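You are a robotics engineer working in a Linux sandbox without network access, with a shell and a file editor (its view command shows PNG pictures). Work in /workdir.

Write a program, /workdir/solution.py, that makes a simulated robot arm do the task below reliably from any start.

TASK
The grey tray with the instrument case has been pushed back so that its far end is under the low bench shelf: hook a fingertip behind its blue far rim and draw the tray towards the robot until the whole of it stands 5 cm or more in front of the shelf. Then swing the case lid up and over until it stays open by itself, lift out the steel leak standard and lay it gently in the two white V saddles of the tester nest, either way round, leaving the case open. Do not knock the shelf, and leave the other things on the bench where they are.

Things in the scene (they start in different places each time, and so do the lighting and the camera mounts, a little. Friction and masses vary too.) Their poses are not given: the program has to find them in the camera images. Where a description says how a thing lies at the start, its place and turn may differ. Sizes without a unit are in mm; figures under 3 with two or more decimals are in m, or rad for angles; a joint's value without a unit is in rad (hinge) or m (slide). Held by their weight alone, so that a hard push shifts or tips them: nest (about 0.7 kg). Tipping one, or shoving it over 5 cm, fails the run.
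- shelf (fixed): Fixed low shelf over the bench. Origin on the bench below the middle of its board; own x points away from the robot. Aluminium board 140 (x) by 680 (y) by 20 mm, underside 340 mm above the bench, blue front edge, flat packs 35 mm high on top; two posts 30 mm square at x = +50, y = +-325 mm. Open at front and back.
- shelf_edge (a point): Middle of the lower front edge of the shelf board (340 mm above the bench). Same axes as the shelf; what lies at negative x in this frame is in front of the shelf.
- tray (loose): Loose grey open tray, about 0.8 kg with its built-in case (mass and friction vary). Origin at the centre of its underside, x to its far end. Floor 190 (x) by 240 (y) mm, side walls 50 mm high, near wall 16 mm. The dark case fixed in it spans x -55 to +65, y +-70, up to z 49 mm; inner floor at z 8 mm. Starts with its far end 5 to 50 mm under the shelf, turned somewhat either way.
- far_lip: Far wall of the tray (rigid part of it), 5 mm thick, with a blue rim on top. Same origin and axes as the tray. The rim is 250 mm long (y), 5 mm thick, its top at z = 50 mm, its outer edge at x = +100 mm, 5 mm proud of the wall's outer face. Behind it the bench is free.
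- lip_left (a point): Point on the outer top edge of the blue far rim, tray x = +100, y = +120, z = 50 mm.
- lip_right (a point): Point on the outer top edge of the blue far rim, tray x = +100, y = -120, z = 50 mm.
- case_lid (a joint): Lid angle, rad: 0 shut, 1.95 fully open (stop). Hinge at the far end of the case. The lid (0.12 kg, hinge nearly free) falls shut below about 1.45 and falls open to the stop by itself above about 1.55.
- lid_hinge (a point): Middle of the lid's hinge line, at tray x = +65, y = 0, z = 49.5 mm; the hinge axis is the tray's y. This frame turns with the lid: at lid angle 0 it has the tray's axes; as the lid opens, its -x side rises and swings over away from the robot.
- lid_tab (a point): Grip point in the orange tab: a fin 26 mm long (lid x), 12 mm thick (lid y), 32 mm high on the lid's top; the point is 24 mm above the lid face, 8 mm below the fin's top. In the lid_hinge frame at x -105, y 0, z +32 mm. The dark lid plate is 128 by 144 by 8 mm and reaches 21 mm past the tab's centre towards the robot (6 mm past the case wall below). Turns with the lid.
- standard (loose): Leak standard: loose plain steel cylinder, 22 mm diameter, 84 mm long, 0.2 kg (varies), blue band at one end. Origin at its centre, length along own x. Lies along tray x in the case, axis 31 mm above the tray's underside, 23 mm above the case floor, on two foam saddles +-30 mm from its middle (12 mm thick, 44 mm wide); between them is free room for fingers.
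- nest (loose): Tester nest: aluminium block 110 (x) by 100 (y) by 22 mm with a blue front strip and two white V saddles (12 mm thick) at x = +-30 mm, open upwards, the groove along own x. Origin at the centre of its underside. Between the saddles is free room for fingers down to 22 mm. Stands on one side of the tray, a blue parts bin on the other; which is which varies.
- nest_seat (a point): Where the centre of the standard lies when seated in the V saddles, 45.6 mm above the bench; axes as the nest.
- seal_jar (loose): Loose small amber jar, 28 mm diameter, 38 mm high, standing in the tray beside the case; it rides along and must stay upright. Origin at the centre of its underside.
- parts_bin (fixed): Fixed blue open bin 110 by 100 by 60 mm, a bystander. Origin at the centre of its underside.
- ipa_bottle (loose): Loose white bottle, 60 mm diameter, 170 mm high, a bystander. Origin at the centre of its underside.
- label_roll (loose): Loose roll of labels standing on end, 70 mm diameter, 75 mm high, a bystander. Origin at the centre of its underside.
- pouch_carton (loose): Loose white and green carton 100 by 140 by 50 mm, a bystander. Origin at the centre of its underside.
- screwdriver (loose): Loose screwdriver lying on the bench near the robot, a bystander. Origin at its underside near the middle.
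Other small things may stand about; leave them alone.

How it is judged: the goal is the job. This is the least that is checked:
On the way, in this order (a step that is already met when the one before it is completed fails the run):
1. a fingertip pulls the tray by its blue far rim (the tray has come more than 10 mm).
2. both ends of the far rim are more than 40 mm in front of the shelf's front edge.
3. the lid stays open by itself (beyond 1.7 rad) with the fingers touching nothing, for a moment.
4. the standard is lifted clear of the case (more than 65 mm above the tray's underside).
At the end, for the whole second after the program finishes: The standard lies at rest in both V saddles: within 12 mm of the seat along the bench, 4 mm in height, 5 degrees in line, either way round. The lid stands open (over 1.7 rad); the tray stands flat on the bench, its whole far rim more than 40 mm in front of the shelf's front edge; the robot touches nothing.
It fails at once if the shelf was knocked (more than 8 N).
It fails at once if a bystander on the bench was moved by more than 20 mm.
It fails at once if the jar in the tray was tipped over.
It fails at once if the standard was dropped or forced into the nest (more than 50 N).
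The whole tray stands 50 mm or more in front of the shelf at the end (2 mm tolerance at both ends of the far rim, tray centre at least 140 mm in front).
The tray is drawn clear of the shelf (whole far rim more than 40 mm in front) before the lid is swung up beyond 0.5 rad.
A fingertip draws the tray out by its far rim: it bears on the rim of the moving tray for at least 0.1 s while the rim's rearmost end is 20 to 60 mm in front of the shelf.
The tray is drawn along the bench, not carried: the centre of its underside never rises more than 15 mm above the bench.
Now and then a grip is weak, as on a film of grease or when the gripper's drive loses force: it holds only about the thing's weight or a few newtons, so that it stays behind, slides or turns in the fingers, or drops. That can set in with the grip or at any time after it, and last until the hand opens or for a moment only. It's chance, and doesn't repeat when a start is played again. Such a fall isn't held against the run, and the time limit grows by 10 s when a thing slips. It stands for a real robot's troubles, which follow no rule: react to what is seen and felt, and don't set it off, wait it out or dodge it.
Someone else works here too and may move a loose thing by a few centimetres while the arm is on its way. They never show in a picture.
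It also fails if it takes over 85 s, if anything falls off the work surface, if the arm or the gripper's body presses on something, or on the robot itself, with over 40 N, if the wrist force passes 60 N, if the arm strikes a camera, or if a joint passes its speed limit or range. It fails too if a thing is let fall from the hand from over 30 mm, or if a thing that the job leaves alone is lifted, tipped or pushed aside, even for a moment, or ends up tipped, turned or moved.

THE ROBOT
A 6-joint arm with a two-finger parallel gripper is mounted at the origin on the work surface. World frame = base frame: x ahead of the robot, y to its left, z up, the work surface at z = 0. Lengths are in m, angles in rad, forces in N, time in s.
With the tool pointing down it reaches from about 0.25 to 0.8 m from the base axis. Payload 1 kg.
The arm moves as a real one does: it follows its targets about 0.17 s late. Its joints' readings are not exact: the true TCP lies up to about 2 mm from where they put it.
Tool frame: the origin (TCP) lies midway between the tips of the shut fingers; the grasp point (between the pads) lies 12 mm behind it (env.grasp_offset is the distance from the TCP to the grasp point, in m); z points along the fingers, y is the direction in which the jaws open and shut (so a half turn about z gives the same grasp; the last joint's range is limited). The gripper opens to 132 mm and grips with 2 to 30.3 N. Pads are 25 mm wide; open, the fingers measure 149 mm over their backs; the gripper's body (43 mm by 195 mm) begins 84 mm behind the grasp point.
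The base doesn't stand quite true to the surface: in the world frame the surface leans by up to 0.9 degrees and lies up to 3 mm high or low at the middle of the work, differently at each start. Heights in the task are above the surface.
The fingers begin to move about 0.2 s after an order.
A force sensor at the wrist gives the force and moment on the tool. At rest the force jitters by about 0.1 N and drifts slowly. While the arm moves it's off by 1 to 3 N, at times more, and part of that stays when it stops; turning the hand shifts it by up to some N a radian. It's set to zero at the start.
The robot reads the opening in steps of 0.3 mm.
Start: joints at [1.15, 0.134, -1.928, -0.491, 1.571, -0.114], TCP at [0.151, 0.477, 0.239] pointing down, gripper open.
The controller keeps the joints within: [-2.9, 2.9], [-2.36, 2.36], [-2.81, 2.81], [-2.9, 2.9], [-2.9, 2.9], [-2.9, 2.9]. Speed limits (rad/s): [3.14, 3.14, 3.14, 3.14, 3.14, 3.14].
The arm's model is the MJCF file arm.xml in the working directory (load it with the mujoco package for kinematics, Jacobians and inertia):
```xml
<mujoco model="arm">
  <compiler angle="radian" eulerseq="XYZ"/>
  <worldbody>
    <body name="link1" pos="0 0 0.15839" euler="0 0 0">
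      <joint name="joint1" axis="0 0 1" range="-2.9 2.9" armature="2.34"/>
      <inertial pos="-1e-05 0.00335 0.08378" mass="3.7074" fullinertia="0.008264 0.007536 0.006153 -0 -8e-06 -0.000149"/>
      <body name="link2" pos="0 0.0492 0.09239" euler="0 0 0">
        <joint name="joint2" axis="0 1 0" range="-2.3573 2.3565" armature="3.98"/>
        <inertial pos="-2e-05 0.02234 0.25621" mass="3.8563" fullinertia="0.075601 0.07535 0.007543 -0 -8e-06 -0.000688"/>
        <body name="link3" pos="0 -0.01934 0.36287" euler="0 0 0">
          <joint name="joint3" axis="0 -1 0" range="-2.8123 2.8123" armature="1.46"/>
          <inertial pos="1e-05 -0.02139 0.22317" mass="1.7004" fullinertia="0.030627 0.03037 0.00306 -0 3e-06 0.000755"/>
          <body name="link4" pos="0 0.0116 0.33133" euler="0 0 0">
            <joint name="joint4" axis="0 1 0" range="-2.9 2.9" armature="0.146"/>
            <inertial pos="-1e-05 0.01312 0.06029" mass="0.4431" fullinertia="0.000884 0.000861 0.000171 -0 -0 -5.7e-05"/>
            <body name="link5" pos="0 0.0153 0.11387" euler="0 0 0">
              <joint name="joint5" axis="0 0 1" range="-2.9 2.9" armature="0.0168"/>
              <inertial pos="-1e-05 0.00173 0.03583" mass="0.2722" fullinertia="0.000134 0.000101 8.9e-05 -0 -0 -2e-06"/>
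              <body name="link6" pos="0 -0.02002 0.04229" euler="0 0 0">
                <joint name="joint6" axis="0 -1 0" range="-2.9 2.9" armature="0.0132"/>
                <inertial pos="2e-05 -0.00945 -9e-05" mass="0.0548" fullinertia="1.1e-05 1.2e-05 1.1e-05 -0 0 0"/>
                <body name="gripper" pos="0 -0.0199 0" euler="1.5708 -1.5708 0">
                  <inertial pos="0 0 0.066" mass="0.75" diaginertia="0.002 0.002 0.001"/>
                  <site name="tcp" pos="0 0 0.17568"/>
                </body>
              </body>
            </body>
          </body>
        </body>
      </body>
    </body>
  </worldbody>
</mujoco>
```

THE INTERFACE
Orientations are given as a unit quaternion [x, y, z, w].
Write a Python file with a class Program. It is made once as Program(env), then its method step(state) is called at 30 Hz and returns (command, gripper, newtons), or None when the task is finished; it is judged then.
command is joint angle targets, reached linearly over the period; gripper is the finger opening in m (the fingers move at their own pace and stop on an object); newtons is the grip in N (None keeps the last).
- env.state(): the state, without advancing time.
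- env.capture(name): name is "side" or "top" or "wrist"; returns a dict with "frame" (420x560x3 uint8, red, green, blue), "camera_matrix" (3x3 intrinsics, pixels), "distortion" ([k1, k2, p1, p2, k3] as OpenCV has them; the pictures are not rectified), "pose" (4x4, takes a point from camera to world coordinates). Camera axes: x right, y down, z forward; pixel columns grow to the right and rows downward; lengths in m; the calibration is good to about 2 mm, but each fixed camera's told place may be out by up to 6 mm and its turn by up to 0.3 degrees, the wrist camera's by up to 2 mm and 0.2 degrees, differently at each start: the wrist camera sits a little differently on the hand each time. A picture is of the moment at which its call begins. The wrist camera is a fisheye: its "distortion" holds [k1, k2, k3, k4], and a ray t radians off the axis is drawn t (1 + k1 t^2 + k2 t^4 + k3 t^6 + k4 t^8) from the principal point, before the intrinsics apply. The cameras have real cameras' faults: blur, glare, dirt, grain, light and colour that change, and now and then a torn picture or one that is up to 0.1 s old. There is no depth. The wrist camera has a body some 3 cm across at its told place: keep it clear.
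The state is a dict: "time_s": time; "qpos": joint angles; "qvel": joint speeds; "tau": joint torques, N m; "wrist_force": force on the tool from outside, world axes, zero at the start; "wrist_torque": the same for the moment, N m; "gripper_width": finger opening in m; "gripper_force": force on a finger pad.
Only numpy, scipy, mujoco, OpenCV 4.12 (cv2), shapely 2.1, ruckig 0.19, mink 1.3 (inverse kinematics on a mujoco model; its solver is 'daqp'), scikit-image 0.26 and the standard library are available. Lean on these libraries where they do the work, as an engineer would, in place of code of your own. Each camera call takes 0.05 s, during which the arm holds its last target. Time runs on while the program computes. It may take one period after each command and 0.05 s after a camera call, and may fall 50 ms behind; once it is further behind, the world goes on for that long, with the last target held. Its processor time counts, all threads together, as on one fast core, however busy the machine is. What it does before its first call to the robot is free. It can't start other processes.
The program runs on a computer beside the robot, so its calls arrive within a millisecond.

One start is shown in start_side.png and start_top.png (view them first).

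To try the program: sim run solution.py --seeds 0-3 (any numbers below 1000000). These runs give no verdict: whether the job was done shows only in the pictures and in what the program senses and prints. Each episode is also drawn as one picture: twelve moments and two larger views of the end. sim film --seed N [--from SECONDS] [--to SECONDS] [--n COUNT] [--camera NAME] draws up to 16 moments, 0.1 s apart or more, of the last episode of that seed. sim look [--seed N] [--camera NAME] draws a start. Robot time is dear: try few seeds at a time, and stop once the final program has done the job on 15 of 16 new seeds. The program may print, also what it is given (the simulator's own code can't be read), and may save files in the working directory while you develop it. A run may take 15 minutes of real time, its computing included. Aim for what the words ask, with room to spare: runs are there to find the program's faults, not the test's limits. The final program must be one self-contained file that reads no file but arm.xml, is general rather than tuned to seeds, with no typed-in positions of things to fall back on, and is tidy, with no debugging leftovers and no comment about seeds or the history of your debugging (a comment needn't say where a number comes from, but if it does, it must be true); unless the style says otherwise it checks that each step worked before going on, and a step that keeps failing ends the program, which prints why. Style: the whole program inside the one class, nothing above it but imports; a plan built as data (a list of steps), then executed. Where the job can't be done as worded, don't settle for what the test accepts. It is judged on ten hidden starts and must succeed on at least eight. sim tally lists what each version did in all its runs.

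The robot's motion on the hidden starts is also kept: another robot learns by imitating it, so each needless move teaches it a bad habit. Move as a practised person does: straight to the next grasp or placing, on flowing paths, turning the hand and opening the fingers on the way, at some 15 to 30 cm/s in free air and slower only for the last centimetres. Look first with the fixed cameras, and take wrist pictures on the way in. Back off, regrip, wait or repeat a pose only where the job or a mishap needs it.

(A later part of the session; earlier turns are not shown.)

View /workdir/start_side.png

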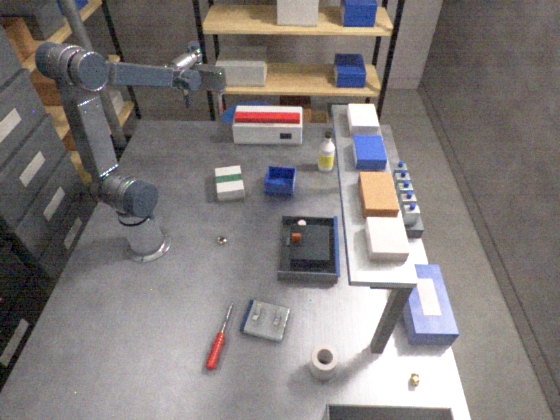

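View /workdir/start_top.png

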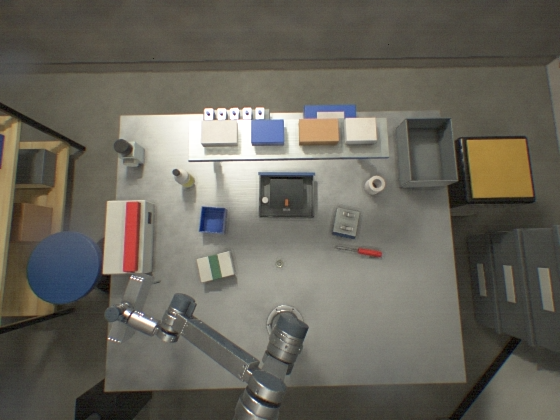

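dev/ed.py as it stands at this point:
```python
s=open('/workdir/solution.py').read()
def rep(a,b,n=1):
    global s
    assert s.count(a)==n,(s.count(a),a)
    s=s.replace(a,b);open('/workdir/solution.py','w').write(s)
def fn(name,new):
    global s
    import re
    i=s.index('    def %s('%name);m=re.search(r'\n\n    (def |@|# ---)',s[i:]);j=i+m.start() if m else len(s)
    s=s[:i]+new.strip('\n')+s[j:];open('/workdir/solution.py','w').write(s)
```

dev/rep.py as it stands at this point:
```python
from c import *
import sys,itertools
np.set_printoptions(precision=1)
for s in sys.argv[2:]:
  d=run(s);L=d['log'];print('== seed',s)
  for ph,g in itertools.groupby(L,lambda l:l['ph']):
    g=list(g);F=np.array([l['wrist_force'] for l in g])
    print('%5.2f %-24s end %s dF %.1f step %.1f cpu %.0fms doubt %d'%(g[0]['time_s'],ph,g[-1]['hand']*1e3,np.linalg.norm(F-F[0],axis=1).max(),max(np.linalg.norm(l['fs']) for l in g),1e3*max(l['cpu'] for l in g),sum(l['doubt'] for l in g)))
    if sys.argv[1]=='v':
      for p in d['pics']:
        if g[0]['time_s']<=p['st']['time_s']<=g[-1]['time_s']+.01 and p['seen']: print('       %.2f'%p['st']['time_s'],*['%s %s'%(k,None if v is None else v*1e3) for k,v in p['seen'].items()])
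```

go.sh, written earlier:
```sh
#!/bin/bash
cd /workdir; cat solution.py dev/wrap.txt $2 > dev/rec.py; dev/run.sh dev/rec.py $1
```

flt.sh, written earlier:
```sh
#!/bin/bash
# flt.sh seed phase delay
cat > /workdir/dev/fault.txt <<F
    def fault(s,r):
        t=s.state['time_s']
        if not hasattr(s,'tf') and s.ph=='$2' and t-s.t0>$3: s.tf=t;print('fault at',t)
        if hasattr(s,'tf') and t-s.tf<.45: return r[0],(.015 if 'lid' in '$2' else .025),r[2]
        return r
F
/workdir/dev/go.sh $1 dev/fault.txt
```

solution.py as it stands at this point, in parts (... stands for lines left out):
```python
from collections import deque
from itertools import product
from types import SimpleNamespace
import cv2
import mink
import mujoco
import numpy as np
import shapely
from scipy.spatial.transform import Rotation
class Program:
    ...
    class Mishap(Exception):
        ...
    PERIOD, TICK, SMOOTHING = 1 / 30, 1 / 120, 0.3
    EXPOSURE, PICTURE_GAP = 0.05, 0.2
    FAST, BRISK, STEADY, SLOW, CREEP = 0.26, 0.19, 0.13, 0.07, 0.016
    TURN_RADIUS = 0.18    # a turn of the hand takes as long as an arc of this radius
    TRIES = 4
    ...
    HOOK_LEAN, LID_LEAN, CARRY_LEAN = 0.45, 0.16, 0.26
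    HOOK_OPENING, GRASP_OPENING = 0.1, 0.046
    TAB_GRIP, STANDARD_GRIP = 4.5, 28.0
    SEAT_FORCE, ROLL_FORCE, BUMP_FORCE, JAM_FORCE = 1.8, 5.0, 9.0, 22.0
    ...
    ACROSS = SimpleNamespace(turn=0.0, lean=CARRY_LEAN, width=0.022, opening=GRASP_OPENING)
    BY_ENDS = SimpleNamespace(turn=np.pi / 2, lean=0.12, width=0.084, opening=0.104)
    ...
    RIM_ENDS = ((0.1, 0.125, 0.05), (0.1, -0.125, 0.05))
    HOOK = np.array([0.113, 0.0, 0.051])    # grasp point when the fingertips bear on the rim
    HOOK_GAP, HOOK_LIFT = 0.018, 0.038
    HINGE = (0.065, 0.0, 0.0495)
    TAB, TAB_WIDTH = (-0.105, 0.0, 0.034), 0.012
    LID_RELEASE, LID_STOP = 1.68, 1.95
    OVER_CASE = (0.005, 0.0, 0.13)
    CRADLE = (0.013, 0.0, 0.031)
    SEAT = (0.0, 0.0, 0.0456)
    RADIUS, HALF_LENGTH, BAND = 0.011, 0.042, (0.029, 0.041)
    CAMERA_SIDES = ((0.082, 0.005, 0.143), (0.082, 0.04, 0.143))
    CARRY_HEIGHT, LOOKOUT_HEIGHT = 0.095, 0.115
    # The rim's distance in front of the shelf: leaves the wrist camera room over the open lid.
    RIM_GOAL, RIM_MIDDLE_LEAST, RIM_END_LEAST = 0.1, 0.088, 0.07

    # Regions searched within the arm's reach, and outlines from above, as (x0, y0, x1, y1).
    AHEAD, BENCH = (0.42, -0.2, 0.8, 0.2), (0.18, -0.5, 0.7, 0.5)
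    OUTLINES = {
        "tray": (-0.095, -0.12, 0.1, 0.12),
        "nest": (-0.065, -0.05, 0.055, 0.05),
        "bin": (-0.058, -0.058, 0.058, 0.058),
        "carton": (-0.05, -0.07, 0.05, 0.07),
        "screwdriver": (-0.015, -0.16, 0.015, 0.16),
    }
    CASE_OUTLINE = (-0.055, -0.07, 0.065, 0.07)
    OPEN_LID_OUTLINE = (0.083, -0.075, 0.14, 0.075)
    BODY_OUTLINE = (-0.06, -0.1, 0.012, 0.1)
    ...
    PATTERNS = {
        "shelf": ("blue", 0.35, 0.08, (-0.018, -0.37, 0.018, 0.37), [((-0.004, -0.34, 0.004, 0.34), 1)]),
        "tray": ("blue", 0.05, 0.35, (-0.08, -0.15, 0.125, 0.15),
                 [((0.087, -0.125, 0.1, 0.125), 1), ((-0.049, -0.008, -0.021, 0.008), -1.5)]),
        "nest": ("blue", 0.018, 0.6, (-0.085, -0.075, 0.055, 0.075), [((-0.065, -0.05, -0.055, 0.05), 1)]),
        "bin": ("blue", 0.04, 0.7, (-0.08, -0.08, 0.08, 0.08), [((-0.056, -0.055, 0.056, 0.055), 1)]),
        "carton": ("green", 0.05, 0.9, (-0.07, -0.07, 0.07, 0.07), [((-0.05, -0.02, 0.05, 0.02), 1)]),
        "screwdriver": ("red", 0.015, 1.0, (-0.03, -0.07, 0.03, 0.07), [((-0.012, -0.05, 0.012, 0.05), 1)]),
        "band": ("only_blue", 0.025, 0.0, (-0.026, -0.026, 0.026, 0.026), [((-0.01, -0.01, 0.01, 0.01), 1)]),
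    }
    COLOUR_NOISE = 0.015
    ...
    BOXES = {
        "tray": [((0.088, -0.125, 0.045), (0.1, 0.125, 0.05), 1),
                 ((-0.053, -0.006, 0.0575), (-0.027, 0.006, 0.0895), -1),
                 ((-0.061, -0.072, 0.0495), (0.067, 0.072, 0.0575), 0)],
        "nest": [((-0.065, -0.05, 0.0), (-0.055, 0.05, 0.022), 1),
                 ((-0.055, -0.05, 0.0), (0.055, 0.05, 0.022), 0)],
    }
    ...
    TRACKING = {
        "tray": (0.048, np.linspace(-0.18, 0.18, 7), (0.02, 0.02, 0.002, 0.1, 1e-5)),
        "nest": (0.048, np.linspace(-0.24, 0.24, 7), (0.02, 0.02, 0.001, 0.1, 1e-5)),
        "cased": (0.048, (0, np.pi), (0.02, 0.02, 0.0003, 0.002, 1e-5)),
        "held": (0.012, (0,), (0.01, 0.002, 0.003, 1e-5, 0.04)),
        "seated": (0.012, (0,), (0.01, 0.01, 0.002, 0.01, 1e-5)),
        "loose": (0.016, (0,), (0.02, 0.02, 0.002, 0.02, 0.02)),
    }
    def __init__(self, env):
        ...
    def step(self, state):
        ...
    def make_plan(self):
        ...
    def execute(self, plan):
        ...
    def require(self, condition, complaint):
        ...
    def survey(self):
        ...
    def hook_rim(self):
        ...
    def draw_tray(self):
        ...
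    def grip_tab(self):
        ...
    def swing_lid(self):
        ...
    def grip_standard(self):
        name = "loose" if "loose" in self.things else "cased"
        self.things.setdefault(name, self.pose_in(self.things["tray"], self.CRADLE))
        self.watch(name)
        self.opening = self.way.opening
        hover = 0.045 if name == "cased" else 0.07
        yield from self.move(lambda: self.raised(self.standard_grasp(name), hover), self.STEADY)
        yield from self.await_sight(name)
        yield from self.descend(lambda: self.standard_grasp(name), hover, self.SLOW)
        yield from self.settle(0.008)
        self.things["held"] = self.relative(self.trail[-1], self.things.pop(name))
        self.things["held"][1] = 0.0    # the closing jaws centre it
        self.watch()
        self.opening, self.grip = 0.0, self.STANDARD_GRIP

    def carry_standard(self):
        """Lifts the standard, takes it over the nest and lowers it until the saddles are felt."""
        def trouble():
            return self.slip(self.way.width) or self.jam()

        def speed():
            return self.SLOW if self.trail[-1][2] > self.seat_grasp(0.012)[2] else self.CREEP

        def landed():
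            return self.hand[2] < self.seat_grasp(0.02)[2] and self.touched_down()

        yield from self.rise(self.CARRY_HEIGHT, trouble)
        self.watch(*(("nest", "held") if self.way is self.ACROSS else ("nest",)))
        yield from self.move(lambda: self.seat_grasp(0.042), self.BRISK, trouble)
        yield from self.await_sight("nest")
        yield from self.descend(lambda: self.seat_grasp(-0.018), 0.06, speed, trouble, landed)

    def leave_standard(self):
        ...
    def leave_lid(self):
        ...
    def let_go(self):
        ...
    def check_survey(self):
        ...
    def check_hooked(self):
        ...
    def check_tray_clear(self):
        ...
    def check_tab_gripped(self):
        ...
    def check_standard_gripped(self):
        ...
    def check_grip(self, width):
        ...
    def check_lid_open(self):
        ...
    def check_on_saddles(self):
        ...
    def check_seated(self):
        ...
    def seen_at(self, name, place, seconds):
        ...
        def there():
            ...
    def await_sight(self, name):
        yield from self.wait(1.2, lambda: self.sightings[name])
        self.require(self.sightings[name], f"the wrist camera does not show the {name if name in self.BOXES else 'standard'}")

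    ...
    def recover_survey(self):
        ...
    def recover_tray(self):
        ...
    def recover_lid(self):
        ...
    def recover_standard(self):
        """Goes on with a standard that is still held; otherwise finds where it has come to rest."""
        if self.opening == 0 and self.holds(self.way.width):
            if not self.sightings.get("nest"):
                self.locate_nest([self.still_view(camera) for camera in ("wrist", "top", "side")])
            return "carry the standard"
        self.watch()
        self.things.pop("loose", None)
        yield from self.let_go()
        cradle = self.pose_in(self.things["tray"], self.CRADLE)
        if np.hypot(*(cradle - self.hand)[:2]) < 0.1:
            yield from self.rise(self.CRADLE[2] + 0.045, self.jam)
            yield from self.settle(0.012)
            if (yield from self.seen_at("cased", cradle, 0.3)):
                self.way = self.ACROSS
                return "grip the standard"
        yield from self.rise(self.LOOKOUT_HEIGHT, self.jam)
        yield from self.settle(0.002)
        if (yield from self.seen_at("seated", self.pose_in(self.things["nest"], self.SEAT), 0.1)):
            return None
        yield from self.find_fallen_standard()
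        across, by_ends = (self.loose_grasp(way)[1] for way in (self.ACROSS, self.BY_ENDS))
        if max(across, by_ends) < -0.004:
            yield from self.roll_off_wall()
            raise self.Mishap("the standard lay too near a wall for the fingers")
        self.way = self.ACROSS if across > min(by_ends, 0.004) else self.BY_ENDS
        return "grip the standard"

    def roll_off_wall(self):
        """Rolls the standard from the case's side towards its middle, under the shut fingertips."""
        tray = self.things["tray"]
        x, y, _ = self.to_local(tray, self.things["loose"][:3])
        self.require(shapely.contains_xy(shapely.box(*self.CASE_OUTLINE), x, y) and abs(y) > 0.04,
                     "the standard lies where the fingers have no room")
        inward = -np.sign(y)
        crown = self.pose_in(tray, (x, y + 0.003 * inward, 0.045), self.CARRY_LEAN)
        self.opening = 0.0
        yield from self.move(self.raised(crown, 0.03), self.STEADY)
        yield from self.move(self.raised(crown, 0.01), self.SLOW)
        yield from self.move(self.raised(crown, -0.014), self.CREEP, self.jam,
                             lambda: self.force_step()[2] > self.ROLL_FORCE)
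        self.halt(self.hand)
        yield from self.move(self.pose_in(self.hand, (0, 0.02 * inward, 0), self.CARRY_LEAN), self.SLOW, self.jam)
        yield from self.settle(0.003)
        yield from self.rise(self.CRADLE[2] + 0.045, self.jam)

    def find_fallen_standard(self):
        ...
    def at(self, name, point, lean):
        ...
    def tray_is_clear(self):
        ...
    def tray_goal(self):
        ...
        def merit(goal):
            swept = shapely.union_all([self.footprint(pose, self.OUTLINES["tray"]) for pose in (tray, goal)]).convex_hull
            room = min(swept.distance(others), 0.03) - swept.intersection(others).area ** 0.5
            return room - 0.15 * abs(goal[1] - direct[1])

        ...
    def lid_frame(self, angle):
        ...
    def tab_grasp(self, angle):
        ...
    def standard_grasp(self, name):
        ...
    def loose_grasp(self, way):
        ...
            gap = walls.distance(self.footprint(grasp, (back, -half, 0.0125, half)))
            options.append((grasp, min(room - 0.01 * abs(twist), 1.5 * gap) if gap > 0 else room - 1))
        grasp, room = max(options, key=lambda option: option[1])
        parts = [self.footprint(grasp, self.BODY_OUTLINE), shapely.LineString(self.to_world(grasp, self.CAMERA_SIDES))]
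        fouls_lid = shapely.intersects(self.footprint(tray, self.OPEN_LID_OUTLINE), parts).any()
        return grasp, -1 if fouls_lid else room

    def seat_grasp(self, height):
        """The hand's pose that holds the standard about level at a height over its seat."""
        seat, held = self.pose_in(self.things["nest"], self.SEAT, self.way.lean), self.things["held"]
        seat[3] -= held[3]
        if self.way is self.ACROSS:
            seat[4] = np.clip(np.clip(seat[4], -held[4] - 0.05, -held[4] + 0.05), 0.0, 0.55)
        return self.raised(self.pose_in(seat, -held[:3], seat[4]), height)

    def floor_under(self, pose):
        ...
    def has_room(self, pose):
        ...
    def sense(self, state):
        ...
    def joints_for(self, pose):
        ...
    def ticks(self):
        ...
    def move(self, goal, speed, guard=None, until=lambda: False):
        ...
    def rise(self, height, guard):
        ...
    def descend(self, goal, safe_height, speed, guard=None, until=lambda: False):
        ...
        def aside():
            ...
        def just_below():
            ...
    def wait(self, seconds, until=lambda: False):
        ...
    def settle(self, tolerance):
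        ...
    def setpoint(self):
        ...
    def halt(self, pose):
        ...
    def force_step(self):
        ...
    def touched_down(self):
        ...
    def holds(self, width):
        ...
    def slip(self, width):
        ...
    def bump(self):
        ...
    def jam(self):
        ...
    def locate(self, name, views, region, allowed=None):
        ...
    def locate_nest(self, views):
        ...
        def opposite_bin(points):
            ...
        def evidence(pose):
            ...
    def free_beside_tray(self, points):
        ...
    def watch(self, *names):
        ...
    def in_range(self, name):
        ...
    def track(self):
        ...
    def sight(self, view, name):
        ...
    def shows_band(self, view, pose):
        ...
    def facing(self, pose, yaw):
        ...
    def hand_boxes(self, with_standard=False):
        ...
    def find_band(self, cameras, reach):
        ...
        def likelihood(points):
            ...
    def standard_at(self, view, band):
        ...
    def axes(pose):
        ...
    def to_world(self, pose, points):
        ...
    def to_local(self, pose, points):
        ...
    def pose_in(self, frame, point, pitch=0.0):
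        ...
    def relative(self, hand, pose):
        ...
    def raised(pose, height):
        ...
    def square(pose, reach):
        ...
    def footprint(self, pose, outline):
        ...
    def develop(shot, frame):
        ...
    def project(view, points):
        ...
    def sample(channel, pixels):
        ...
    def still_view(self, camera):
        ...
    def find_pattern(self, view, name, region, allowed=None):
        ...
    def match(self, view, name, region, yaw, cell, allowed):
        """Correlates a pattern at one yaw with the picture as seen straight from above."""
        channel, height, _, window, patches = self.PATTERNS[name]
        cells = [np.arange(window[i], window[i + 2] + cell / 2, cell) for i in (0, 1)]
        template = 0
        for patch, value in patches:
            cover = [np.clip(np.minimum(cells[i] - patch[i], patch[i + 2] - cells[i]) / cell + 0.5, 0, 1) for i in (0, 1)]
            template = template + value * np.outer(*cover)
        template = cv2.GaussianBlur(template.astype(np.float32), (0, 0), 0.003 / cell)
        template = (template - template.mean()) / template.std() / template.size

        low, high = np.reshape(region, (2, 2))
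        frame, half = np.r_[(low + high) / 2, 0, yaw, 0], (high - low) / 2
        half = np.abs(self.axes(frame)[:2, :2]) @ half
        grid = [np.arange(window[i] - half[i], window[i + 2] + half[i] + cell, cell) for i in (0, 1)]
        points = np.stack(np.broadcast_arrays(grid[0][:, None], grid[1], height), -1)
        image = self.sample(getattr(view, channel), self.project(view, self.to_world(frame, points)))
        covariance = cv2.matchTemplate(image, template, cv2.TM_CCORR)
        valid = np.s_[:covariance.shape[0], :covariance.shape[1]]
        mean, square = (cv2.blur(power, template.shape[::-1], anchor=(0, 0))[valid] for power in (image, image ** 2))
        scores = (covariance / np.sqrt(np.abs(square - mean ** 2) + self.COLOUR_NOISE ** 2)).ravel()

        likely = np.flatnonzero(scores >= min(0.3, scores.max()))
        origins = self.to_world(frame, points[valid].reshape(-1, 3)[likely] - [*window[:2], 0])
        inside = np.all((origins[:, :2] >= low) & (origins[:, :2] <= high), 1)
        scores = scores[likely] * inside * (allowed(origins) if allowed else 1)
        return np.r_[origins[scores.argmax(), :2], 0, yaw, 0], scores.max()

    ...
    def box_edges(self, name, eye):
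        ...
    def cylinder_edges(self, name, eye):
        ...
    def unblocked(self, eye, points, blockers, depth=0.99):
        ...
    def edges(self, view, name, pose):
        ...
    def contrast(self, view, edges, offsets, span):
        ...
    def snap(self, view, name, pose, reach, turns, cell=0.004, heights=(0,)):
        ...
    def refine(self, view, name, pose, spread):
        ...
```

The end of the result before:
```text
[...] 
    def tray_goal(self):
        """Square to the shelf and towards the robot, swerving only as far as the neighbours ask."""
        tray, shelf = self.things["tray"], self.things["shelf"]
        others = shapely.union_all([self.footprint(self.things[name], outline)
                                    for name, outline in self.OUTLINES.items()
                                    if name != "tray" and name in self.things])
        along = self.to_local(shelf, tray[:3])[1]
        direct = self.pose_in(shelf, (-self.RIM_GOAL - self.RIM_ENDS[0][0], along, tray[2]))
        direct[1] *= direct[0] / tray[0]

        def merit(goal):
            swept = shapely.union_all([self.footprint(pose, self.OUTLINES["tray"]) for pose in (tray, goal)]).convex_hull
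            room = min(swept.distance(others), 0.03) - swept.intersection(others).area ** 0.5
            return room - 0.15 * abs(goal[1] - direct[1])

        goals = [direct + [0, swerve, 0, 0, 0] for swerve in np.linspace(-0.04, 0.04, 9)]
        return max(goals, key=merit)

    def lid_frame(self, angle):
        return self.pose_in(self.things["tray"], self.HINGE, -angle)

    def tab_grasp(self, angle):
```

```bash
cd /workdir/dev; python - <<'E'
from ed import *
rep("TRIES = 4","TRIES = 5")
rep("CARRY_HEIGHT, LOOKOUT_HEIGHT = 0.095, 0.115","CARRY_HEIGHT, LOOKOUT_HEIGHT = 0.098, 0.115")
rep("    CRADLE = (0.013, 0.0, 0.031)\n","    CRADLE = (0.013, 0.0, 0.031)    # between the foam saddles, where the search for the standard starts\n")
rep('''        yield from self.move(lambda: self.seat_grasp(0.042), self.BRISK, trouble)
''','''        yield from self.move(self.past_lid(self.seat_grasp(0.048)), self.BRISK, trouble)
        yield from self.move(lambda: self.seat_grasp(0.048), self.BRISK, trouble)
''')
rep("self.seat_grasp(-0.018), 0.06,","self.seat_grasp(-0.018), 0.064,")
rep("    def seat_grasp(self",'''    def past_lid(self, goal):
        """Where the way to a goal leaves the case's side, kept in front of the open lid."""
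        tray, start = self.things["tray"], self.trail[-1]
        start_y, goal_y = self.to_local(tray, [start[:3], goal[:3]])[:, 1]
        share = (np.copysign(0.1, goal_y) - start_y) / (goal_y - start_y + 1e-9)
        if not 0 < share < 1:
            return start
        via = start + share * (goal - start)
        via[:3] = self.to_world(tray, np.minimum(self.to_local(tray, via[:3]), (0.02, np.inf, np.inf)))
        return via

    def seat_grasp(self''')
rep('''        self.require(self.sightings[name], f"the wrist camera does not show the {name if name in self.BOXES else 'standard'}")''','''        thing = name if name in self.BOXES else "standard"
        self.require(self.sightings[name], f"the wrist camera does not show the {thing}")''')
rep('''            swept = shapely.union_all([self.footprint(pose, self.OUTLINES["tray"]) for pose in (tray, goal)]).convex_hull
''','''            start, end = (self.footprint(pose, self.OUTLINES["tray"]) for pose in (tray, goal))
            swept = start.union(end).convex_hull
''')
rep('''            cover = [np.clip(np.minimum(cells[i] - patch[i], patch[i + 2] - cells[i]) / cell + 0.5, 0, 1) for i in (0, 1)]''','''            cover = [np.clip(np.minimum(cells[i] - patch[i], patch[i + 2] - cells[i]) / cell + 0.5, 0, 1)
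                     for i in (0, 1)]''')
rep('''        yield from self.find_fallen_standard()
''','''        yield from self.find_fallen_standard()
        if np.all(np.abs(self.things["loose"] - cradle) < (0.012, 0.008, 0.012, 0.25, 0.1)):
            self.things["cased"], self.way = np.r_[self.things.pop("loose")[:2], cradle[2:]], self.ACROSS
            return "grip the standard"
''')
E
./flt.sh 16 carry_standard 0.55; python rep.py q 16 | sed -n '/recover_st/,$p'
cat > f2.txt <<'E'
    def fault(s,r):
        t=s.state['time_s']
        if not hasattr(s,'t1') and s.ph=='hook_rim' and s.trail[-1][2]<.095:
            s.t1=t;d=np.array([-.025,.02,0,0,0]);s.things['tray']=s.things['tray']+d
            s.sightings['tray']=deque([p+d for p in s.sightings['tray']],3);print('tray offset',t)
        if not hasattr(s,'tf') and s.ph=='swing_lid' and t-s.t0>1.0: s.tf=t;print('fault at',t)
        if hasattr(s,'tf') and t-s.tf<.3: return r[0],.015,r[2]
        return r
E
./go.sh 18 dev/f2.txt; python rep.py q 18
```

```text
seed 16: ran (33.85 s, 0.33 s of it while the program computed)
  peaks (forces smoothed over 0.04 s; joint_speed as a share of its limit): {'wrist_N': 52.18, 'joint_speed': 0.26}; upsets: ['nest was moved 20 mm at 2.0 s']
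  printed:
    fault at 14.15
    Could not carry the standard: the grip slipped. Trying again.
    Could not grip the standard: the fingers closed to 4 mm. Trying again.
    Could not grip the standard: the standard lay too near a wall for the fingers. Trying again.
    Done: the standard lies in the nest.
seed 16 drawn, picture: /workdir/pics/film_85_16.png
1 run
14.90 recover_standard         end [470.1  20.9 116.2  -0.3 260.2] dF 2.4 step 2.0 cpu 21ms doubt 0
17.23 grip_standard            end [466.2   4.9  42.8  62.4 262.2] dF 23.0 step 13.5 cpu 70ms doubt 0
18.55 check_standard_gripped   end [470.9   5.3  42.8  58.3 279.3] dF 25.1 step 54.5 cpu 11ms doubt 0
19.03 recover_standard         end [469.7   0.6 115.6  -1.6 258.7] dF 11.6 step 12.3 cpu 62ms doubt 0
25.87 grip_standard            end [468.    5.8  39.7   4.8 260. ] dF 4.0 step 4.0 cpu 64ms doubt 0
27.27 check_standard_gripped   end [467.8   7.   27.    2.7 259.1] dF 6.4 step 4.9 cpu 1ms doubt 0
27.73 carry_standard           end [ 518.4  309.3   51.9 -142.2  261.1] dF 4.8 step 4.5 cpu 36ms doubt 0
31.42 leave_standard           end [ 520.2  310.7  101.6 -144.   266.9] dF 4.9 step 9.3 cpu 2ms doubt 0
32.38 check_seated             end [ 519.8  310.4  106.1 -143.8  266.1] dF 0.8 step 0.3 cpu 10ms doubt 0
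seed 18: ran (28.02 s, 0.33 s of it while the program computed)
  peaks (forces smoothed over 0.04 s; joint_speed as a share of its limit): {'wrist_N': 6.95, 'joint_speed': 0.29}; upsets: ['nest was moved 35 mm at 23.4 s']
  printed:
    tray offset 3.9167
    fault at 10.1167
    Could not swing the lid: the lid did not stay open. Trying again.
    Could not carry the standard: the grip slipped. Trying again.
    Done: the standard lies in the nest.
seed 18 drawn, picture: /workdir/pics/film_86_18.png
1 run
== seed 18
 0.00 survey                   end [ 150.8  476.1  249.1 1264.    -2.3] dF 0.0 step 0.0 cpu 394ms doubt 0
 0.67 hook_rim                 end [673.9 -26.6  81.   27.8 447. ] dF 6.2 step 3.2 cpu 46ms doubt 3
 4.88 check_hooked             end [674.1 -27.2  70.2  28.  446.9] dF 1.3 step 0.9 cpu 22ms doubt 0
 5.03 draw_tray                end [519.3 -23.7  84.9   0.4 450.4] dF 3.9 step 3.4 cpu 26ms doubt 0
 7.25 grip_tab                 end [367.4 -23.2  93.2  -2.1 162. ] dF 3.0 step 2.3 cpu 36ms doubt 0
 8.53 check_tab_gripped        end [366.9 -23.6  85.2  -2.  161.2] dF 6.7 step 3.3 cpu 34ms doubt 0
 9.08 swing_lid                end [453.4 -20.5 195.8   3.7 264.4] dF 6.4 step 6.9 cpu 8ms doubt 0
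12.35 check_lid_open           end [414.3 -21.5 133.3   2.1 264.5] dF 1.6 step 1.7 cpu 8ms doubt 0
12.95 recover_lid              end [414.  -21.8 132.7   1.4 264. ] dF 0.2 step 0.7 cpu 1ms doubt 0
13.02 grip_tab                 end [376.2 -24.1  94.2  -2.1 160. ] dF 2.3 step 1.7 cpu 39ms doubt 0
13.95 check_tab_gripped        end [376.2 -24.4  85.3  -1.8 161. ] dF 3.6 step 2.3 cpu 1ms doubt 0
14.45 swing_lid                end [461.8 -21.7 196.    3.4 264.9] dF 6.0 step 6.9 cpu 8ms doubt 0
17.72 grip_standard            end [427.7 -22.5  39.8   3.  260.4] dF 2.5 step 2.1 cpu 15ms doubt 0
19.07 check_standard_gripped   end [428.3 -24.2  32.5  -1.1 261.2] dF 4.9 step 2.5 cpu 1ms doubt 0
19.50 carry_standard           end [430.3 -24.9  48.3  -1.6 261.8] dF 7.6 step 4.9 cpu 2ms doubt 0
19.97 recover_standard         end [429.2 -24.6  72.8  -1.6 261.1] dF 1.9 step 0.0 cpu 1ms doubt 0
20.33 grip_standard            end [425.5 -25.5  40.8  -2.1 255.7] dF 2.2 step 1.5 cpu 14ms doubt 0
21.45 check_standard_gripped   end [427.2 -25.8  32.   -1.9 260.1] dF 5.6 step 2.4 cpu 1ms doubt 0
21.92 carry_standard           end [ 537.1 -315.6   47.    98.8  260. ] dF 5.2 step 3.4 cpu 38ms doubt 0
25.63 leave_standard           end [ 538.2 -316.3   96.8  100.3  263.9] dF 3.1 step 6.0 cpu 2ms doubt 0
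26.60 check_seated             end [ 538.  -316.1  101.4  100.2  263.6] dF 0.5 step 0.9 cpu 7ms doubt 0
```

```bash
cd /workdir/dev; python - <<'E'
from ed import *
rep('''        if max(across, by_ends) < -0.004:
            yield from self.roll_off_wall()
            raise self.Mishap("the standard lay too near a wall for the fingers")
''','''        x, y, _ = self.to_local(self.things["tray"], self.things["loose"][:3])
        if across < 0.002 and shapely.contains_xy(shapely.box(*self.CASE_OUTLINE), x, y) and abs(y) > 0.04:
            yield from self.roll_off_wall(x, y)
            raise self.Mishap("the standard lay too near a wall for the fingers")
        self.require(max(across, by_ends) > -0.004, "the standard lies where the fingers have no room")
''')
rep('''    def roll_off_wall(self):
        """Rolls the standard from the case's side towards its middle, under the shut fingertips."""
        tray = self.things["tray"]
        x, y, _ = self.to_local(tray, self.things["loose"][:3])
        self.require(shapely.contains_xy(shapely.box(*self.CASE_OUTLINE), x, y) and abs(y) > 0.04,
                     "the standard lies where the fingers have no room")
        inward = -np.sign(y)
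        crown = self.pose_in(tray,''','''    def roll_off_wall(self, x, y):
        """Rolls the standard at a place in the case towards the middle, under the shut fingertips."""
        inward = -np.sign(y)
        crown = self.pose_in(self.things["tray"],''')
rep('''        hover = 0.045 if name == "cased" else 0.07
''','''        hover = 0.045 if name == "cased" else 0.07

        def speed():
            wary = name == "loose" and self.trail[-1][2] < self.things[name][2] + 0.035
            return 1.5 * self.CREEP if wary else self.SLOW

''')
rep('''hover, self.SLOW)
        yield from self.settle(0.008)''','''hover, speed)
        yield from self.settle(0.006, self.bump)''')
fn("settle",'''
    def settle(self, tolerance, guard=None):
        """Waits for the lagging arm to catch up, or stops it where it meets resistance."""
        guard = guard or self.jam
        yield from self.wait(0.8, lambda: np.linalg.norm((self.hand - self.trail[-1])[:3]) < tolerance or guard())
        if guard():
            self.halt(self.hand)
''')
E
./flt.sh 16 carry_standard 0.55; ./flt.sh 20 carry_standard 1.5; awk 'length>120' ../solution.py; sed -n '485,800p' ../solution.py
```

```text
seed 16: ran (35.94 s, 0.33 s of it while the program computed)
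  peaks (forces smoothed over 0.04 s; joint_speed as a share of its limit): {'wrist_N': 13.9, 'joint_speed': 0.26}; upsets: ['nest was moved 20 mm at 2.0 s']
  printed:
    fault at 14.2
    Could not carry the standard: the grip slipped. Trying again.
    Could not carry the standard: the standard lay too near a wall for the fingers. Trying again.
    Could not carry the standard: the standard lay too near a wall for the fingers. Trying again.
    Done: the standard lies in the nest.
seed 16 drawn, picture: /workdir/pics/film_87_16.png
1 run
seed 20: ran (25.47 s, 0.32 s of it while the program computed)
  peaks (forces smoothed over 0.04 s; joint_speed as a share of its limit): {'wrist_N': 7.21, 'joint_speed': 0.26}; upsets: ['nest was moved 26 mm at 1.7 s']
  printed:
    fault at 15.3167
    Could not carry the standard: the grip slipped. Trying again.
    Done: the standard lies in the nest.
seed 20 drawn, picture: /workdir/pics/film_88_20.png
1 run
        return self.loose_grasp(self.way)[0]

    def loose_grasp(self, way):
        """A grasp on the fallen standard that misses the walls near it, and the room it leaves."""
        standard, tray = self.things["loose"], self.things["tray"]
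        side = np.copysign(1, self.to_local(tray, standard[:3])[1])
        centre = np.r_[standard[:2], max(standard[2], self.floor_under(standard) + 0.018),
                       standard[3] - side * way.turn, 0]
        hollow = [self.footprint(tray, outline) for outline in (self.CASE_OUTLINE, self.OUTLINES["tray"])]
        solid = [self.footprint(self.things[name], self.OUTLINES[name])
                 for name in ("nest", "bin", "carton") if name in self.things]
        walls = shapely.union_all([shape - shape.buffer(-0.005) for shape in hollow]
                                  + [shape for shape in solid if not shapely.contains_xy(shape, *centre[:2])])
        half, back = way.opening / 2 + 0.007, -0.0125 - 0.03 * way.lean
        options = []
        for shift, twist in product(np.linspace(-0.018, 0.018, 19), (0, -0.12, 0.12)):
            if way is self.ACROSS:
                offset, room = (0, shift, 0), (way.opening - way.width) / 2 - abs(shift)
            else:
                offset, room = (shift, 0, 0), (0.014 - abs(shift)) / 2
            grasp = self.pose_in(centre, offset, way.lean) + [0, 0, 0, twist, 0]
            gap = walls.distance(self.footprint(grasp, (back, -half, 0.0125, half)))
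            options.append((grasp, min(room - 0.01 * abs(twist), 1.5 * gap) if gap > 0 else room - 1))
        grasp, room = max(options, key=lambda option: option[1])
        parts = [self.footprint(grasp, self.BODY_OUTLINE), shapely.LineString(self.to_world(grasp, self.CAMERA_SIDES))]
        fouls_lid = shapely.intersects(self.footprint(tray, self.OPEN_LID_OUTLINE), parts).any()
        return grasp, -1 if fouls_lid else room

    def past_lid(self, goal):
        """Where the way to a goal leaves the case's side, kept in front of the open lid."""
        tray, start = self.things["tray"], self.trail[-1]
        start_y, goal_y = self.to_local(tray, [start[:3], goal[:3]])[:, 1]
        share = (np.copysign(0.1, goal_y) - start_y) / (goal_y - start_y + 1e-9)
        if not 0 < share < 1:
            return start
        via = start + share * (goal - start)
        via[:3] = self.to_world(tray, np.minimum(self.to_local(tray, via[:3]), (0.02, np.inf, np.inf)))
        return via

    def seat_grasp(self, height):
        """The hand's pose that holds the standard about level at a height over its seat."""
        seat, held = self.pose_in(self.things["nest"], self.SEAT, self.way.lean), self.things["held"]
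        seat[3] -= held[3]
        if self.way is self.ACROSS:
            seat[4] = np.clip(np.clip(seat[4], -held[4] - 0.05, -held[4] + 0.05), 0.0, 0.55)
        return self.raised(self.pose_in(seat, -held[:3], seat[4]), height)

    def floor_under(self, pose):
        floors = [("tray", self.CASE_OUTLINE, 0.008), ("tray", self.OUTLINES["tray"], 0.004),
                  ("nest", self.OUTLINES["nest"], 0.022)]
        for name, outline, height in floors:
            if shapely.contains_xy(self.footprint(self.things[name], outline), *pose[:2]):
                return self.things[name][2] + height
        return self.things["tray"][2]

    def has_room(self, pose):
        """Whether the hand can work at a place: in reach, and clear of the shelf and the open lid."""
        x, y, _ = self.to_local(self.things["tray"], pose[:3])
        return (0.27 < np.hypot(*pose[:2]) < 0.75 and (x < 0.06 or abs(y) > 0.115)
                and self.to_local(self.things["shelf"], pose[:3])[0] < -0.05)

    # ------------------------------------------------------------------ motion and touch

    def sense(self, state):
        self.state = state
        self.forces.append(np.array(state["wrist_force"]))
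        self.measured.update(state["qpos"])
        tool = self.measured.get_transform_frame_to_world("tcp", "site").as_matrix()
        yaw, pitch, _ = Rotation.from_matrix(tool[:3, :3]).as_euler("ZYX")
        self.hand = np.r_[tool[:3, 3] - self.env.grasp_offset * tool[:3, 2], yaw, -pitch]

    def joints_for(self, pose):
        tool = self.axes(pose) * [1, -1, -1]
        tcp = pose[:3] + self.env.grasp_offset * tool[:, 2]
        self.tcp_task.set_target(mink.SE3.from_rotation_and_translation(mink.SO3.from_matrix(tool), tcp))
        for _ in range(3):
            change = mink.solve_ik(self.commanded, [self.tcp_task], 1.0, "daqp", 1e-6, limits=self.limits)
            self.commanded.integrate_inplace(change, 1.0)
        return self.commanded.q.copy()

    def ticks(self):
        """Counts off this period's ticks, running ahead by half of a coming picture's standstill."""
        horizon = self.env.state()["time_s"] + self.PERIOD + self.picture_due * self.EXPOSURE / 2
        self.clock = max(self.clock, horizon - self.PERIOD - self.EXPOSURE)
        while self.clock < horizon - self.TICK / 2:
            self.clock += self.TICK
            yield

    def move(self, goal, speed, guard=None, until=lambda: False):
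        """Leads the hand straight to a goal; goal and speed may be functions. The arm is sent a
        running mean of the lead point's trail, so that consecutive moves blend. A guard's
        complaint stops the arm and is raised as a mishap."""
        while True:
            target = goal() if callable(goal) else goal
            for _ in self.ticks():
                gap, stride = target - self.trail[-1], (speed() if callable(speed) else speed) * self.TICK
                strides = max(np.linalg.norm(gap[:3]), self.TURN_RADIUS * np.abs(gap[3:]).max()) / stride
                self.trail.append(self.trail[-1] + gap / max(strides, 1))
                if strides <= 1:
                    return
            yield
            if complaint := (guard or self.bump)():
                self.halt(self.hand if self.bump() else self.setpoint())
                self.forces.clear()
                raise self.Mishap(complaint)
            if until():
                return

    def rise(self, height, guard):
        """Goes straight up to a height over the bench, unless already above it."""
        climb = self.things["tray"][2] + height - self.trail[-1][2]
        yield from self.move(self.raised(self.trail[-1], max(climb, 0.0)), self.STEADY, guard)

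    def descend(self, goal, safe_height, speed, guard=None, until=lambda: False):
        """Comes down on a tracked goal, staying or going back up while the goal lies to one side."""
        def aside():
            return np.hypot(*(goal() - self.trail[-1])[:2]) > 0.009

        def just_below():
            target = goal()
            return self.raised(target, max(self.trail[-1][2] - 0.008 - target[2], 0.0))

        for _ in range(2 * self.TRIES):
            yield from self.wait(0.5, lambda: not self.in_doubt)
            if aside():
                yield from self.move(lambda: self.raised(goal(), safe_height), self.STEADY, guard)
            yield from self.move(just_below, speed, guard, lambda: until() or aside() or self.in_doubt)
            if until() or np.allclose(goal(), self.trail[-1], atol=0.001):
                return
        raise self.Mishap("the pictures keep disagreeing")

    def wait(self, seconds, until=lambda: False):
        end = self.env.state()["time_s"] + seconds
        while not until() and self.state["time_s"] < end:
            for _ in self.ticks():
                self.trail.append(self.trail[-1])
            yield

    def settle(self, tolerance, guard=None):
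        """Waits for the lagging arm to catch up, or stops it where it meets resistance."""
        guard = guard or self.jam
        yield from self.wait(0.8, lambda: np.linalg.norm((self.hand - self.trail[-1])[:3]) < tolerance or guard())
        if guard():
            self.halt(self.hand)

    def setpoint(self):
        return np.average(self.trail, 0, self.window)

    def halt(self, pose):
        self.trail.extend([pose] * self.trail.maxlen)

    def force_step(self):
        """The wrist force against its recent level, which leaves out the sensor's drift."""
        forces = np.array(self.forces)
        return forces[-2:].mean(0) - np.median(forces[:-6], 0) if len(forces) > 12 else np.zeros(3)

    def touched_down(self):
        jitter = np.median(np.abs(np.diff(self.forces, axis=0))[:, 2]) if len(self.forces) > 1 else 0
        return self.force_step()[2] > max(self.SEAT_FORCE, 4 * jitter)

    def holds(self, width):
        return abs(self.state["gripper_width"] - width) < 0.0022

    def slip(self, width):
        return self.state["gripper_width"] < width - 0.005 and "the grip slipped"

    def bump(self):
        return np.linalg.norm(self.force_step()) > self.BUMP_FORCE and "the hand met something"

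    def jam(self):
        return np.linalg.norm(self.force_step()) > self.JAM_FORCE and "something is jammed"

    # ------------------------------------------------------------------ keeping track of things

    def locate(self, name, views, region, allowed=None):
        """Notes a thing's pose from the first view that shows it well, or else from the best."""
        found = []
        for view in views:
            found.append(self.find_pattern(view, name, region, allowed))
            if found[-1][1] > 0.65:
                break
        pose, score = max(found, key=lambda pair: pair[1])
        if score > 0.5:
            self.things[name] = pose
        return score > 0.5

    def locate_nest(self, views):
        """Its blue strip may be faint, so each view's best guess is tested on the edges in all."""
        def opposite_bin(points):
            across = points[:, 1] - self.things["tray"][1]
            bin_across = self.things.get("bin", self.things["tray"])[1] - self.things["tray"][1]
            return self.free_beside_tray(points) & (across * bin_across <= 0)

        def evidence(pose):
            return np.mean([self.snap(view, "nest", pose, 0.016, (0,))[1] for view in views])

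        found = [self.find_pattern(view, "nest", self.BENCH, opposite_bin) for view in views]
        guesses = [pose for pose, score in found if score > 0 and evidence(pose) > 0.28]
        if guesses:
            self.things["nest"] = max(guesses, key=evidence)

    def free_beside_tray(self, points):
        """Which places lie to one side of the tray, before the shelf, and not on a thing known."""
        free = ((self.to_local(self.things["shelf"], points)[:, 0] < -0.05)
                & (np.abs(points[:, 1] - self.things["tray"][1]) > 0.1))
        for name in self.things.keys() & {"tray", "bin", "carton"}:
            taken = self.footprint(self.things[name], self.OUTLINES[name]).buffer(0.03)
            free &= ~shapely.contains_xy(taken, points[:, :2])
        return free

    def watch(self, *names):
        """Chooses what the wrist camera looks for from now on."""
        self.sightings = {name: deque(maxlen=3) for name in names}
        self.in_doubt = False

    def in_range(self, name):
        return name not in self.BOXES or np.hypot(*(self.things[name] - self.hand)[:2]) < 0.2

    def track(self):
        """Takes a wrist picture. An estimate is the median of three sightings, which outvotes a
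        torn or stale picture; a sighting far from the estimate raises doubt until the next one."""
        shot = self.env.capture("wrist")
        view = self.develop(shot, shot["frame"])
        self.picture_time, self.in_doubt = self.state["time_s"], False
        for name, sightings in self.sightings.items():
            view.blockers = self.hand_boxes(with_standard=name == "nest")
            pose = self.sight(view, name) if self.in_range(name) else None
            if pose is not None:
                sightings.append(pose)
                self.things[name] = np.median(sightings, 0) if len(sightings) == 3 else pose
                self.in_doubt |= np.hypot(*(pose - self.things[name])[:2]) > 0.01

    def sight(self, view, name):
        """A thing's pose in one picture, or None. The held standard's is relative to the hand."""
        if name == "open lid":
            lid = self.lid_frame(self.LID_STOP)
            lining = self.to_world(lid, list(product((-0.09, -0.06, -0.03), (-0.03, 0, 0.03), (0,))))
            return lid if np.median(self.sample(view.blue, self.project(view, lining[None]))) < -0.2 else None
        pose = self.things[name]
        if name == "held":
            pose = self.pose_in(self.hand, pose[:3], self.hand[4] + pose[4])
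        reach, turns, spread = self.TRACKING[name]
        guess, _ = self.snap(view, name, pose, reach, turns)
        if name == "nest" and np.hypot(*(pose - self.hand)[:2]) < 0.06:
            # From overhead, a finer search tells the nest's pale edges from its shadow's.
            fits = [self.snap(view, name, start, 0.008, (-0.03, 0, 0.03), 0.002, np.linspace(-0.008, 0.008, 5))
                    for start in (pose, guess)]
            guess, _ = max(fits, key=lambda fit: fit[1])
        pose, matched = self.refine(view, name, guess, spread)
        if name in self.BOXES:
            return pose if matched > 0.7 else None
        if matched < 0.6 or not self.shows_band(view, pose):
            return None
        if name == "held":
            return self.relative(self.hand, pose)
        return self.facing(pose, self.things[name][3])

    def shows_band(self, view, pose):
        """Whether the band's place is bluer than the steel and than the ground on its two sides."""
        x = self.band_side * np.mean(self.BAND)
        spots = [(x, 0, self.RADIUS), (x / 2, 0, self.RADIUS), (x, 0.02, 0), (x, -0.02, 0)]
        points = self.to_world(pose, np.add(np.array(spots)[:, None], [(0, y, 0) for y in (-0.003, 0, 0.003)]))
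        band, steel, *sides = self.sample(view.tint, self.project(view, points)).mean(1)
        return band > steel + 8 and band - steel > 2 * (np.mean(sides) - steel) + 4

    def facing(self, pose, yaw):
        """The same body with its x axis within a quarter turn of a yaw; notes a swap of ends."""
        half_turns = round((pose[3] - yaw) / np.pi)
        sign = -1 if half_turns % 2 else 1
        self.band_side *= sign
        return np.r_[pose[:3], pose[3] - half_turns * np.pi, sign * pose[4]]

    def hand_boxes(self, with_standard=False):
        """The parts of the hand, as boxes that block the wrist camera's sight."""
        half = self.state["gripper_width"] / 2
        boxes = [((-0.2, -0.1, 0.087), (0.0215, 0.1, 0.16))]
        for side in (-1, 1):
            boxes.append(((-0.0135, side * (half - 0.001), -0.013), (0.0135, side * (half + 0.0095), 0.09)))
            boxes.append(((-0.016, side * half, 0.068), (0.016, side * (half + 0.04), 0.09)))
        if with_standard:
            corner = np.array((0.046, 0.013, 0.02) if self.way is self.ACROSS else (0.025, 0.046, 0.02))
            boxes.append((-corner, corner))
        return [(self.hand, *box) for box in boxes]

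    def find_band(self, cameras, reach):
        """The standard's band, a small blue spot that is no part of another thing, and the view of it."""
        others = {"tray": ((0.073, -0.14, 0.035), (0.115, 0.14, 0.06)),
                  "nest": ((-0.075, -0.06, -0.01), (-0.048, 0.06, 0.03)),
                  "shelf": ((-0.02, -0.36, 0.32), (0.16, 0.36, 0.4)),
                  "bin": ((-0.07, -0.07, -0.01), (0.07, 0.07, 0.07)),
                  "carton": ((-0.05, -0.07, 0.0), (0.05, 0.07, 0.055))}
        boxes = [(self.things[name], *box) for name, box in others.items() if name in self.things]

        def likelihood(points):
            possible = (self.unblocked(view.pose[:3, 3], points, boxes + self.hand_boxes(), depth=2.0)
                        & (self.to_local(self.things["shelf"], points)[:, 0] < 0)
                        & (np.hypot(points[:, 0], points[:, 1]) > 0.22))
            return possible * (1 - 0.5 * np.linalg.norm(points[:, :2] - self.hand[:2], axis=1))

        for camera in cameras:
            view = self.still_view(camera)
            band, score = self.find_pattern(view, "band", self.square(self.hand, reach), likelihood)
            if score > 0.45:
                return self.raised(band, self.PATTERNS["band"][1]), view
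        raise self.Mishap("the standard is nowhere to be seen")

    def standard_at(self, view, band):
        """Fits the standard to its band, trying every direction and a few heights."""
        eye, fits = view.pose[:3, 3], []
        lowest = self.floor_under(band) + self.RADIUS
        for height, yaw in product((lowest, lowest + 0.01), np.linspace(-np.pi, np.pi, 36, False)):
            spot = eye + (band[:3] - eye) * (height - eye[2]) / (band[2] - eye[2])
            guess = self.pose_in(np.r_[spot, yaw, 0], (-self.band_side * np.mean(self.BAND), 0, 0))
            fits.append(self.snap(view, "loose", guess, 0.004, (0,)))
        fits.sort(key=lambda fit: -fit[1])
        fits = [self.refine(view, "loose", pose, (0.02, 0.02, 0.002, 0.2, 0.05)) for pose, _ in fits[:8]]
```

```bash
cd /workdir; sed -i 's/trying every direction and a few heights/trying every direction at two heights/' solution.py; sim run solution.py --seeds 1000-1007 | sed 's/peaks (forces.*limit)://'
```

```text
seed 1000: ran (22.77 s, 0.34 s of it while the program computed)
   {'wrist_N': 7.26, 'joint_speed': 0.25}; upsets: ['nest was moved 30 mm at 1.7 s']
  printed:
    Could not swing the lid: the lid did not stay open. Trying again.
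    Could not swing the lid: the tray is lost from sight. Trying again.
    Done: the standard lies in the nest.
seed 1001: ran (19.72 s, 0.37 s of it while the program computed)
   {'wrist_N': 5.98, 'joint_speed': 0.27}; upsets: ['nest was moved 31 mm at 15.1 s']
  printed:
    Done: the standard lies in the nest.
seed 1002: ran (19.68 s, 0.3 s of it while the program computed)
   {'wrist_N': 6.33, 'joint_speed': 0.27}
  printed:
    Done: the standard lies in the nest.
seed 1003: ran (19.6 s, 0.32 s of it while the program computed)
   {'wrist_N': 5.96, 'joint_speed': 0.3}; upsets: ['nest was moved 34 mm at 1.7 s']
  printed:
    Done: the standard lies in the nest.
seed 1004: ran (20.32 s, 0.29 s of it while the program computed)
   {'wrist_N': 8.16, 'joint_speed': 0.28}; upsets: ['nest was moved 32 mm at 14.8 s']
  printed:
    Done: the standard lies in the nest.
seed 1005: ran (20.03 s, 0.3 s of it while the program computed)
   {'wrist_N': 5.55, 'joint_speed': 0.28}
  printed:
    Done: the standard lies in the nest.
seed 1006: ran (19.97 s, 0.27 s of it while the program computed)
   {'wrist_N': 6.07, 'joint_speed': 0.26}; upsets: ['nest was moved 27 mm at 15.0 s']
  printed:
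    Done: the standard lies in the nest.
seed 1007: stopped at 4.76 s: the force at the wrist passed 60 N (4.76 s, 0.28 s of it while the program computed)
   {'wrist_N': 74.14, 'joint_speed': 0.52}; upsets: ['nest was moved 19 mm at 3.6 s']
  printed:
    Could not hook the rim: the hand met something. Trying again.
seed 1000 drawn, picture: /workdir/pics/film_96_1000.png
seed 1001 drawn, picture: /workdir/pics/film_96_1001.png
seed 1002 drawn, picture: /workdir/pics/film_96_1002.png
seed 1003 drawn, picture: /workdir/pics/film_96_1003.png
seed 1004 drawn, picture: /workdir/pics/film_96_1004.png
seed 1005 drawn, picture: /workdir/pics/film_96_1005.png
seed 1006 drawn, picture: /workdir/pics/film_96_1006.png
seed 1007 drawn, picture: /workdir/pics/film_96_1007.png
8 run
```

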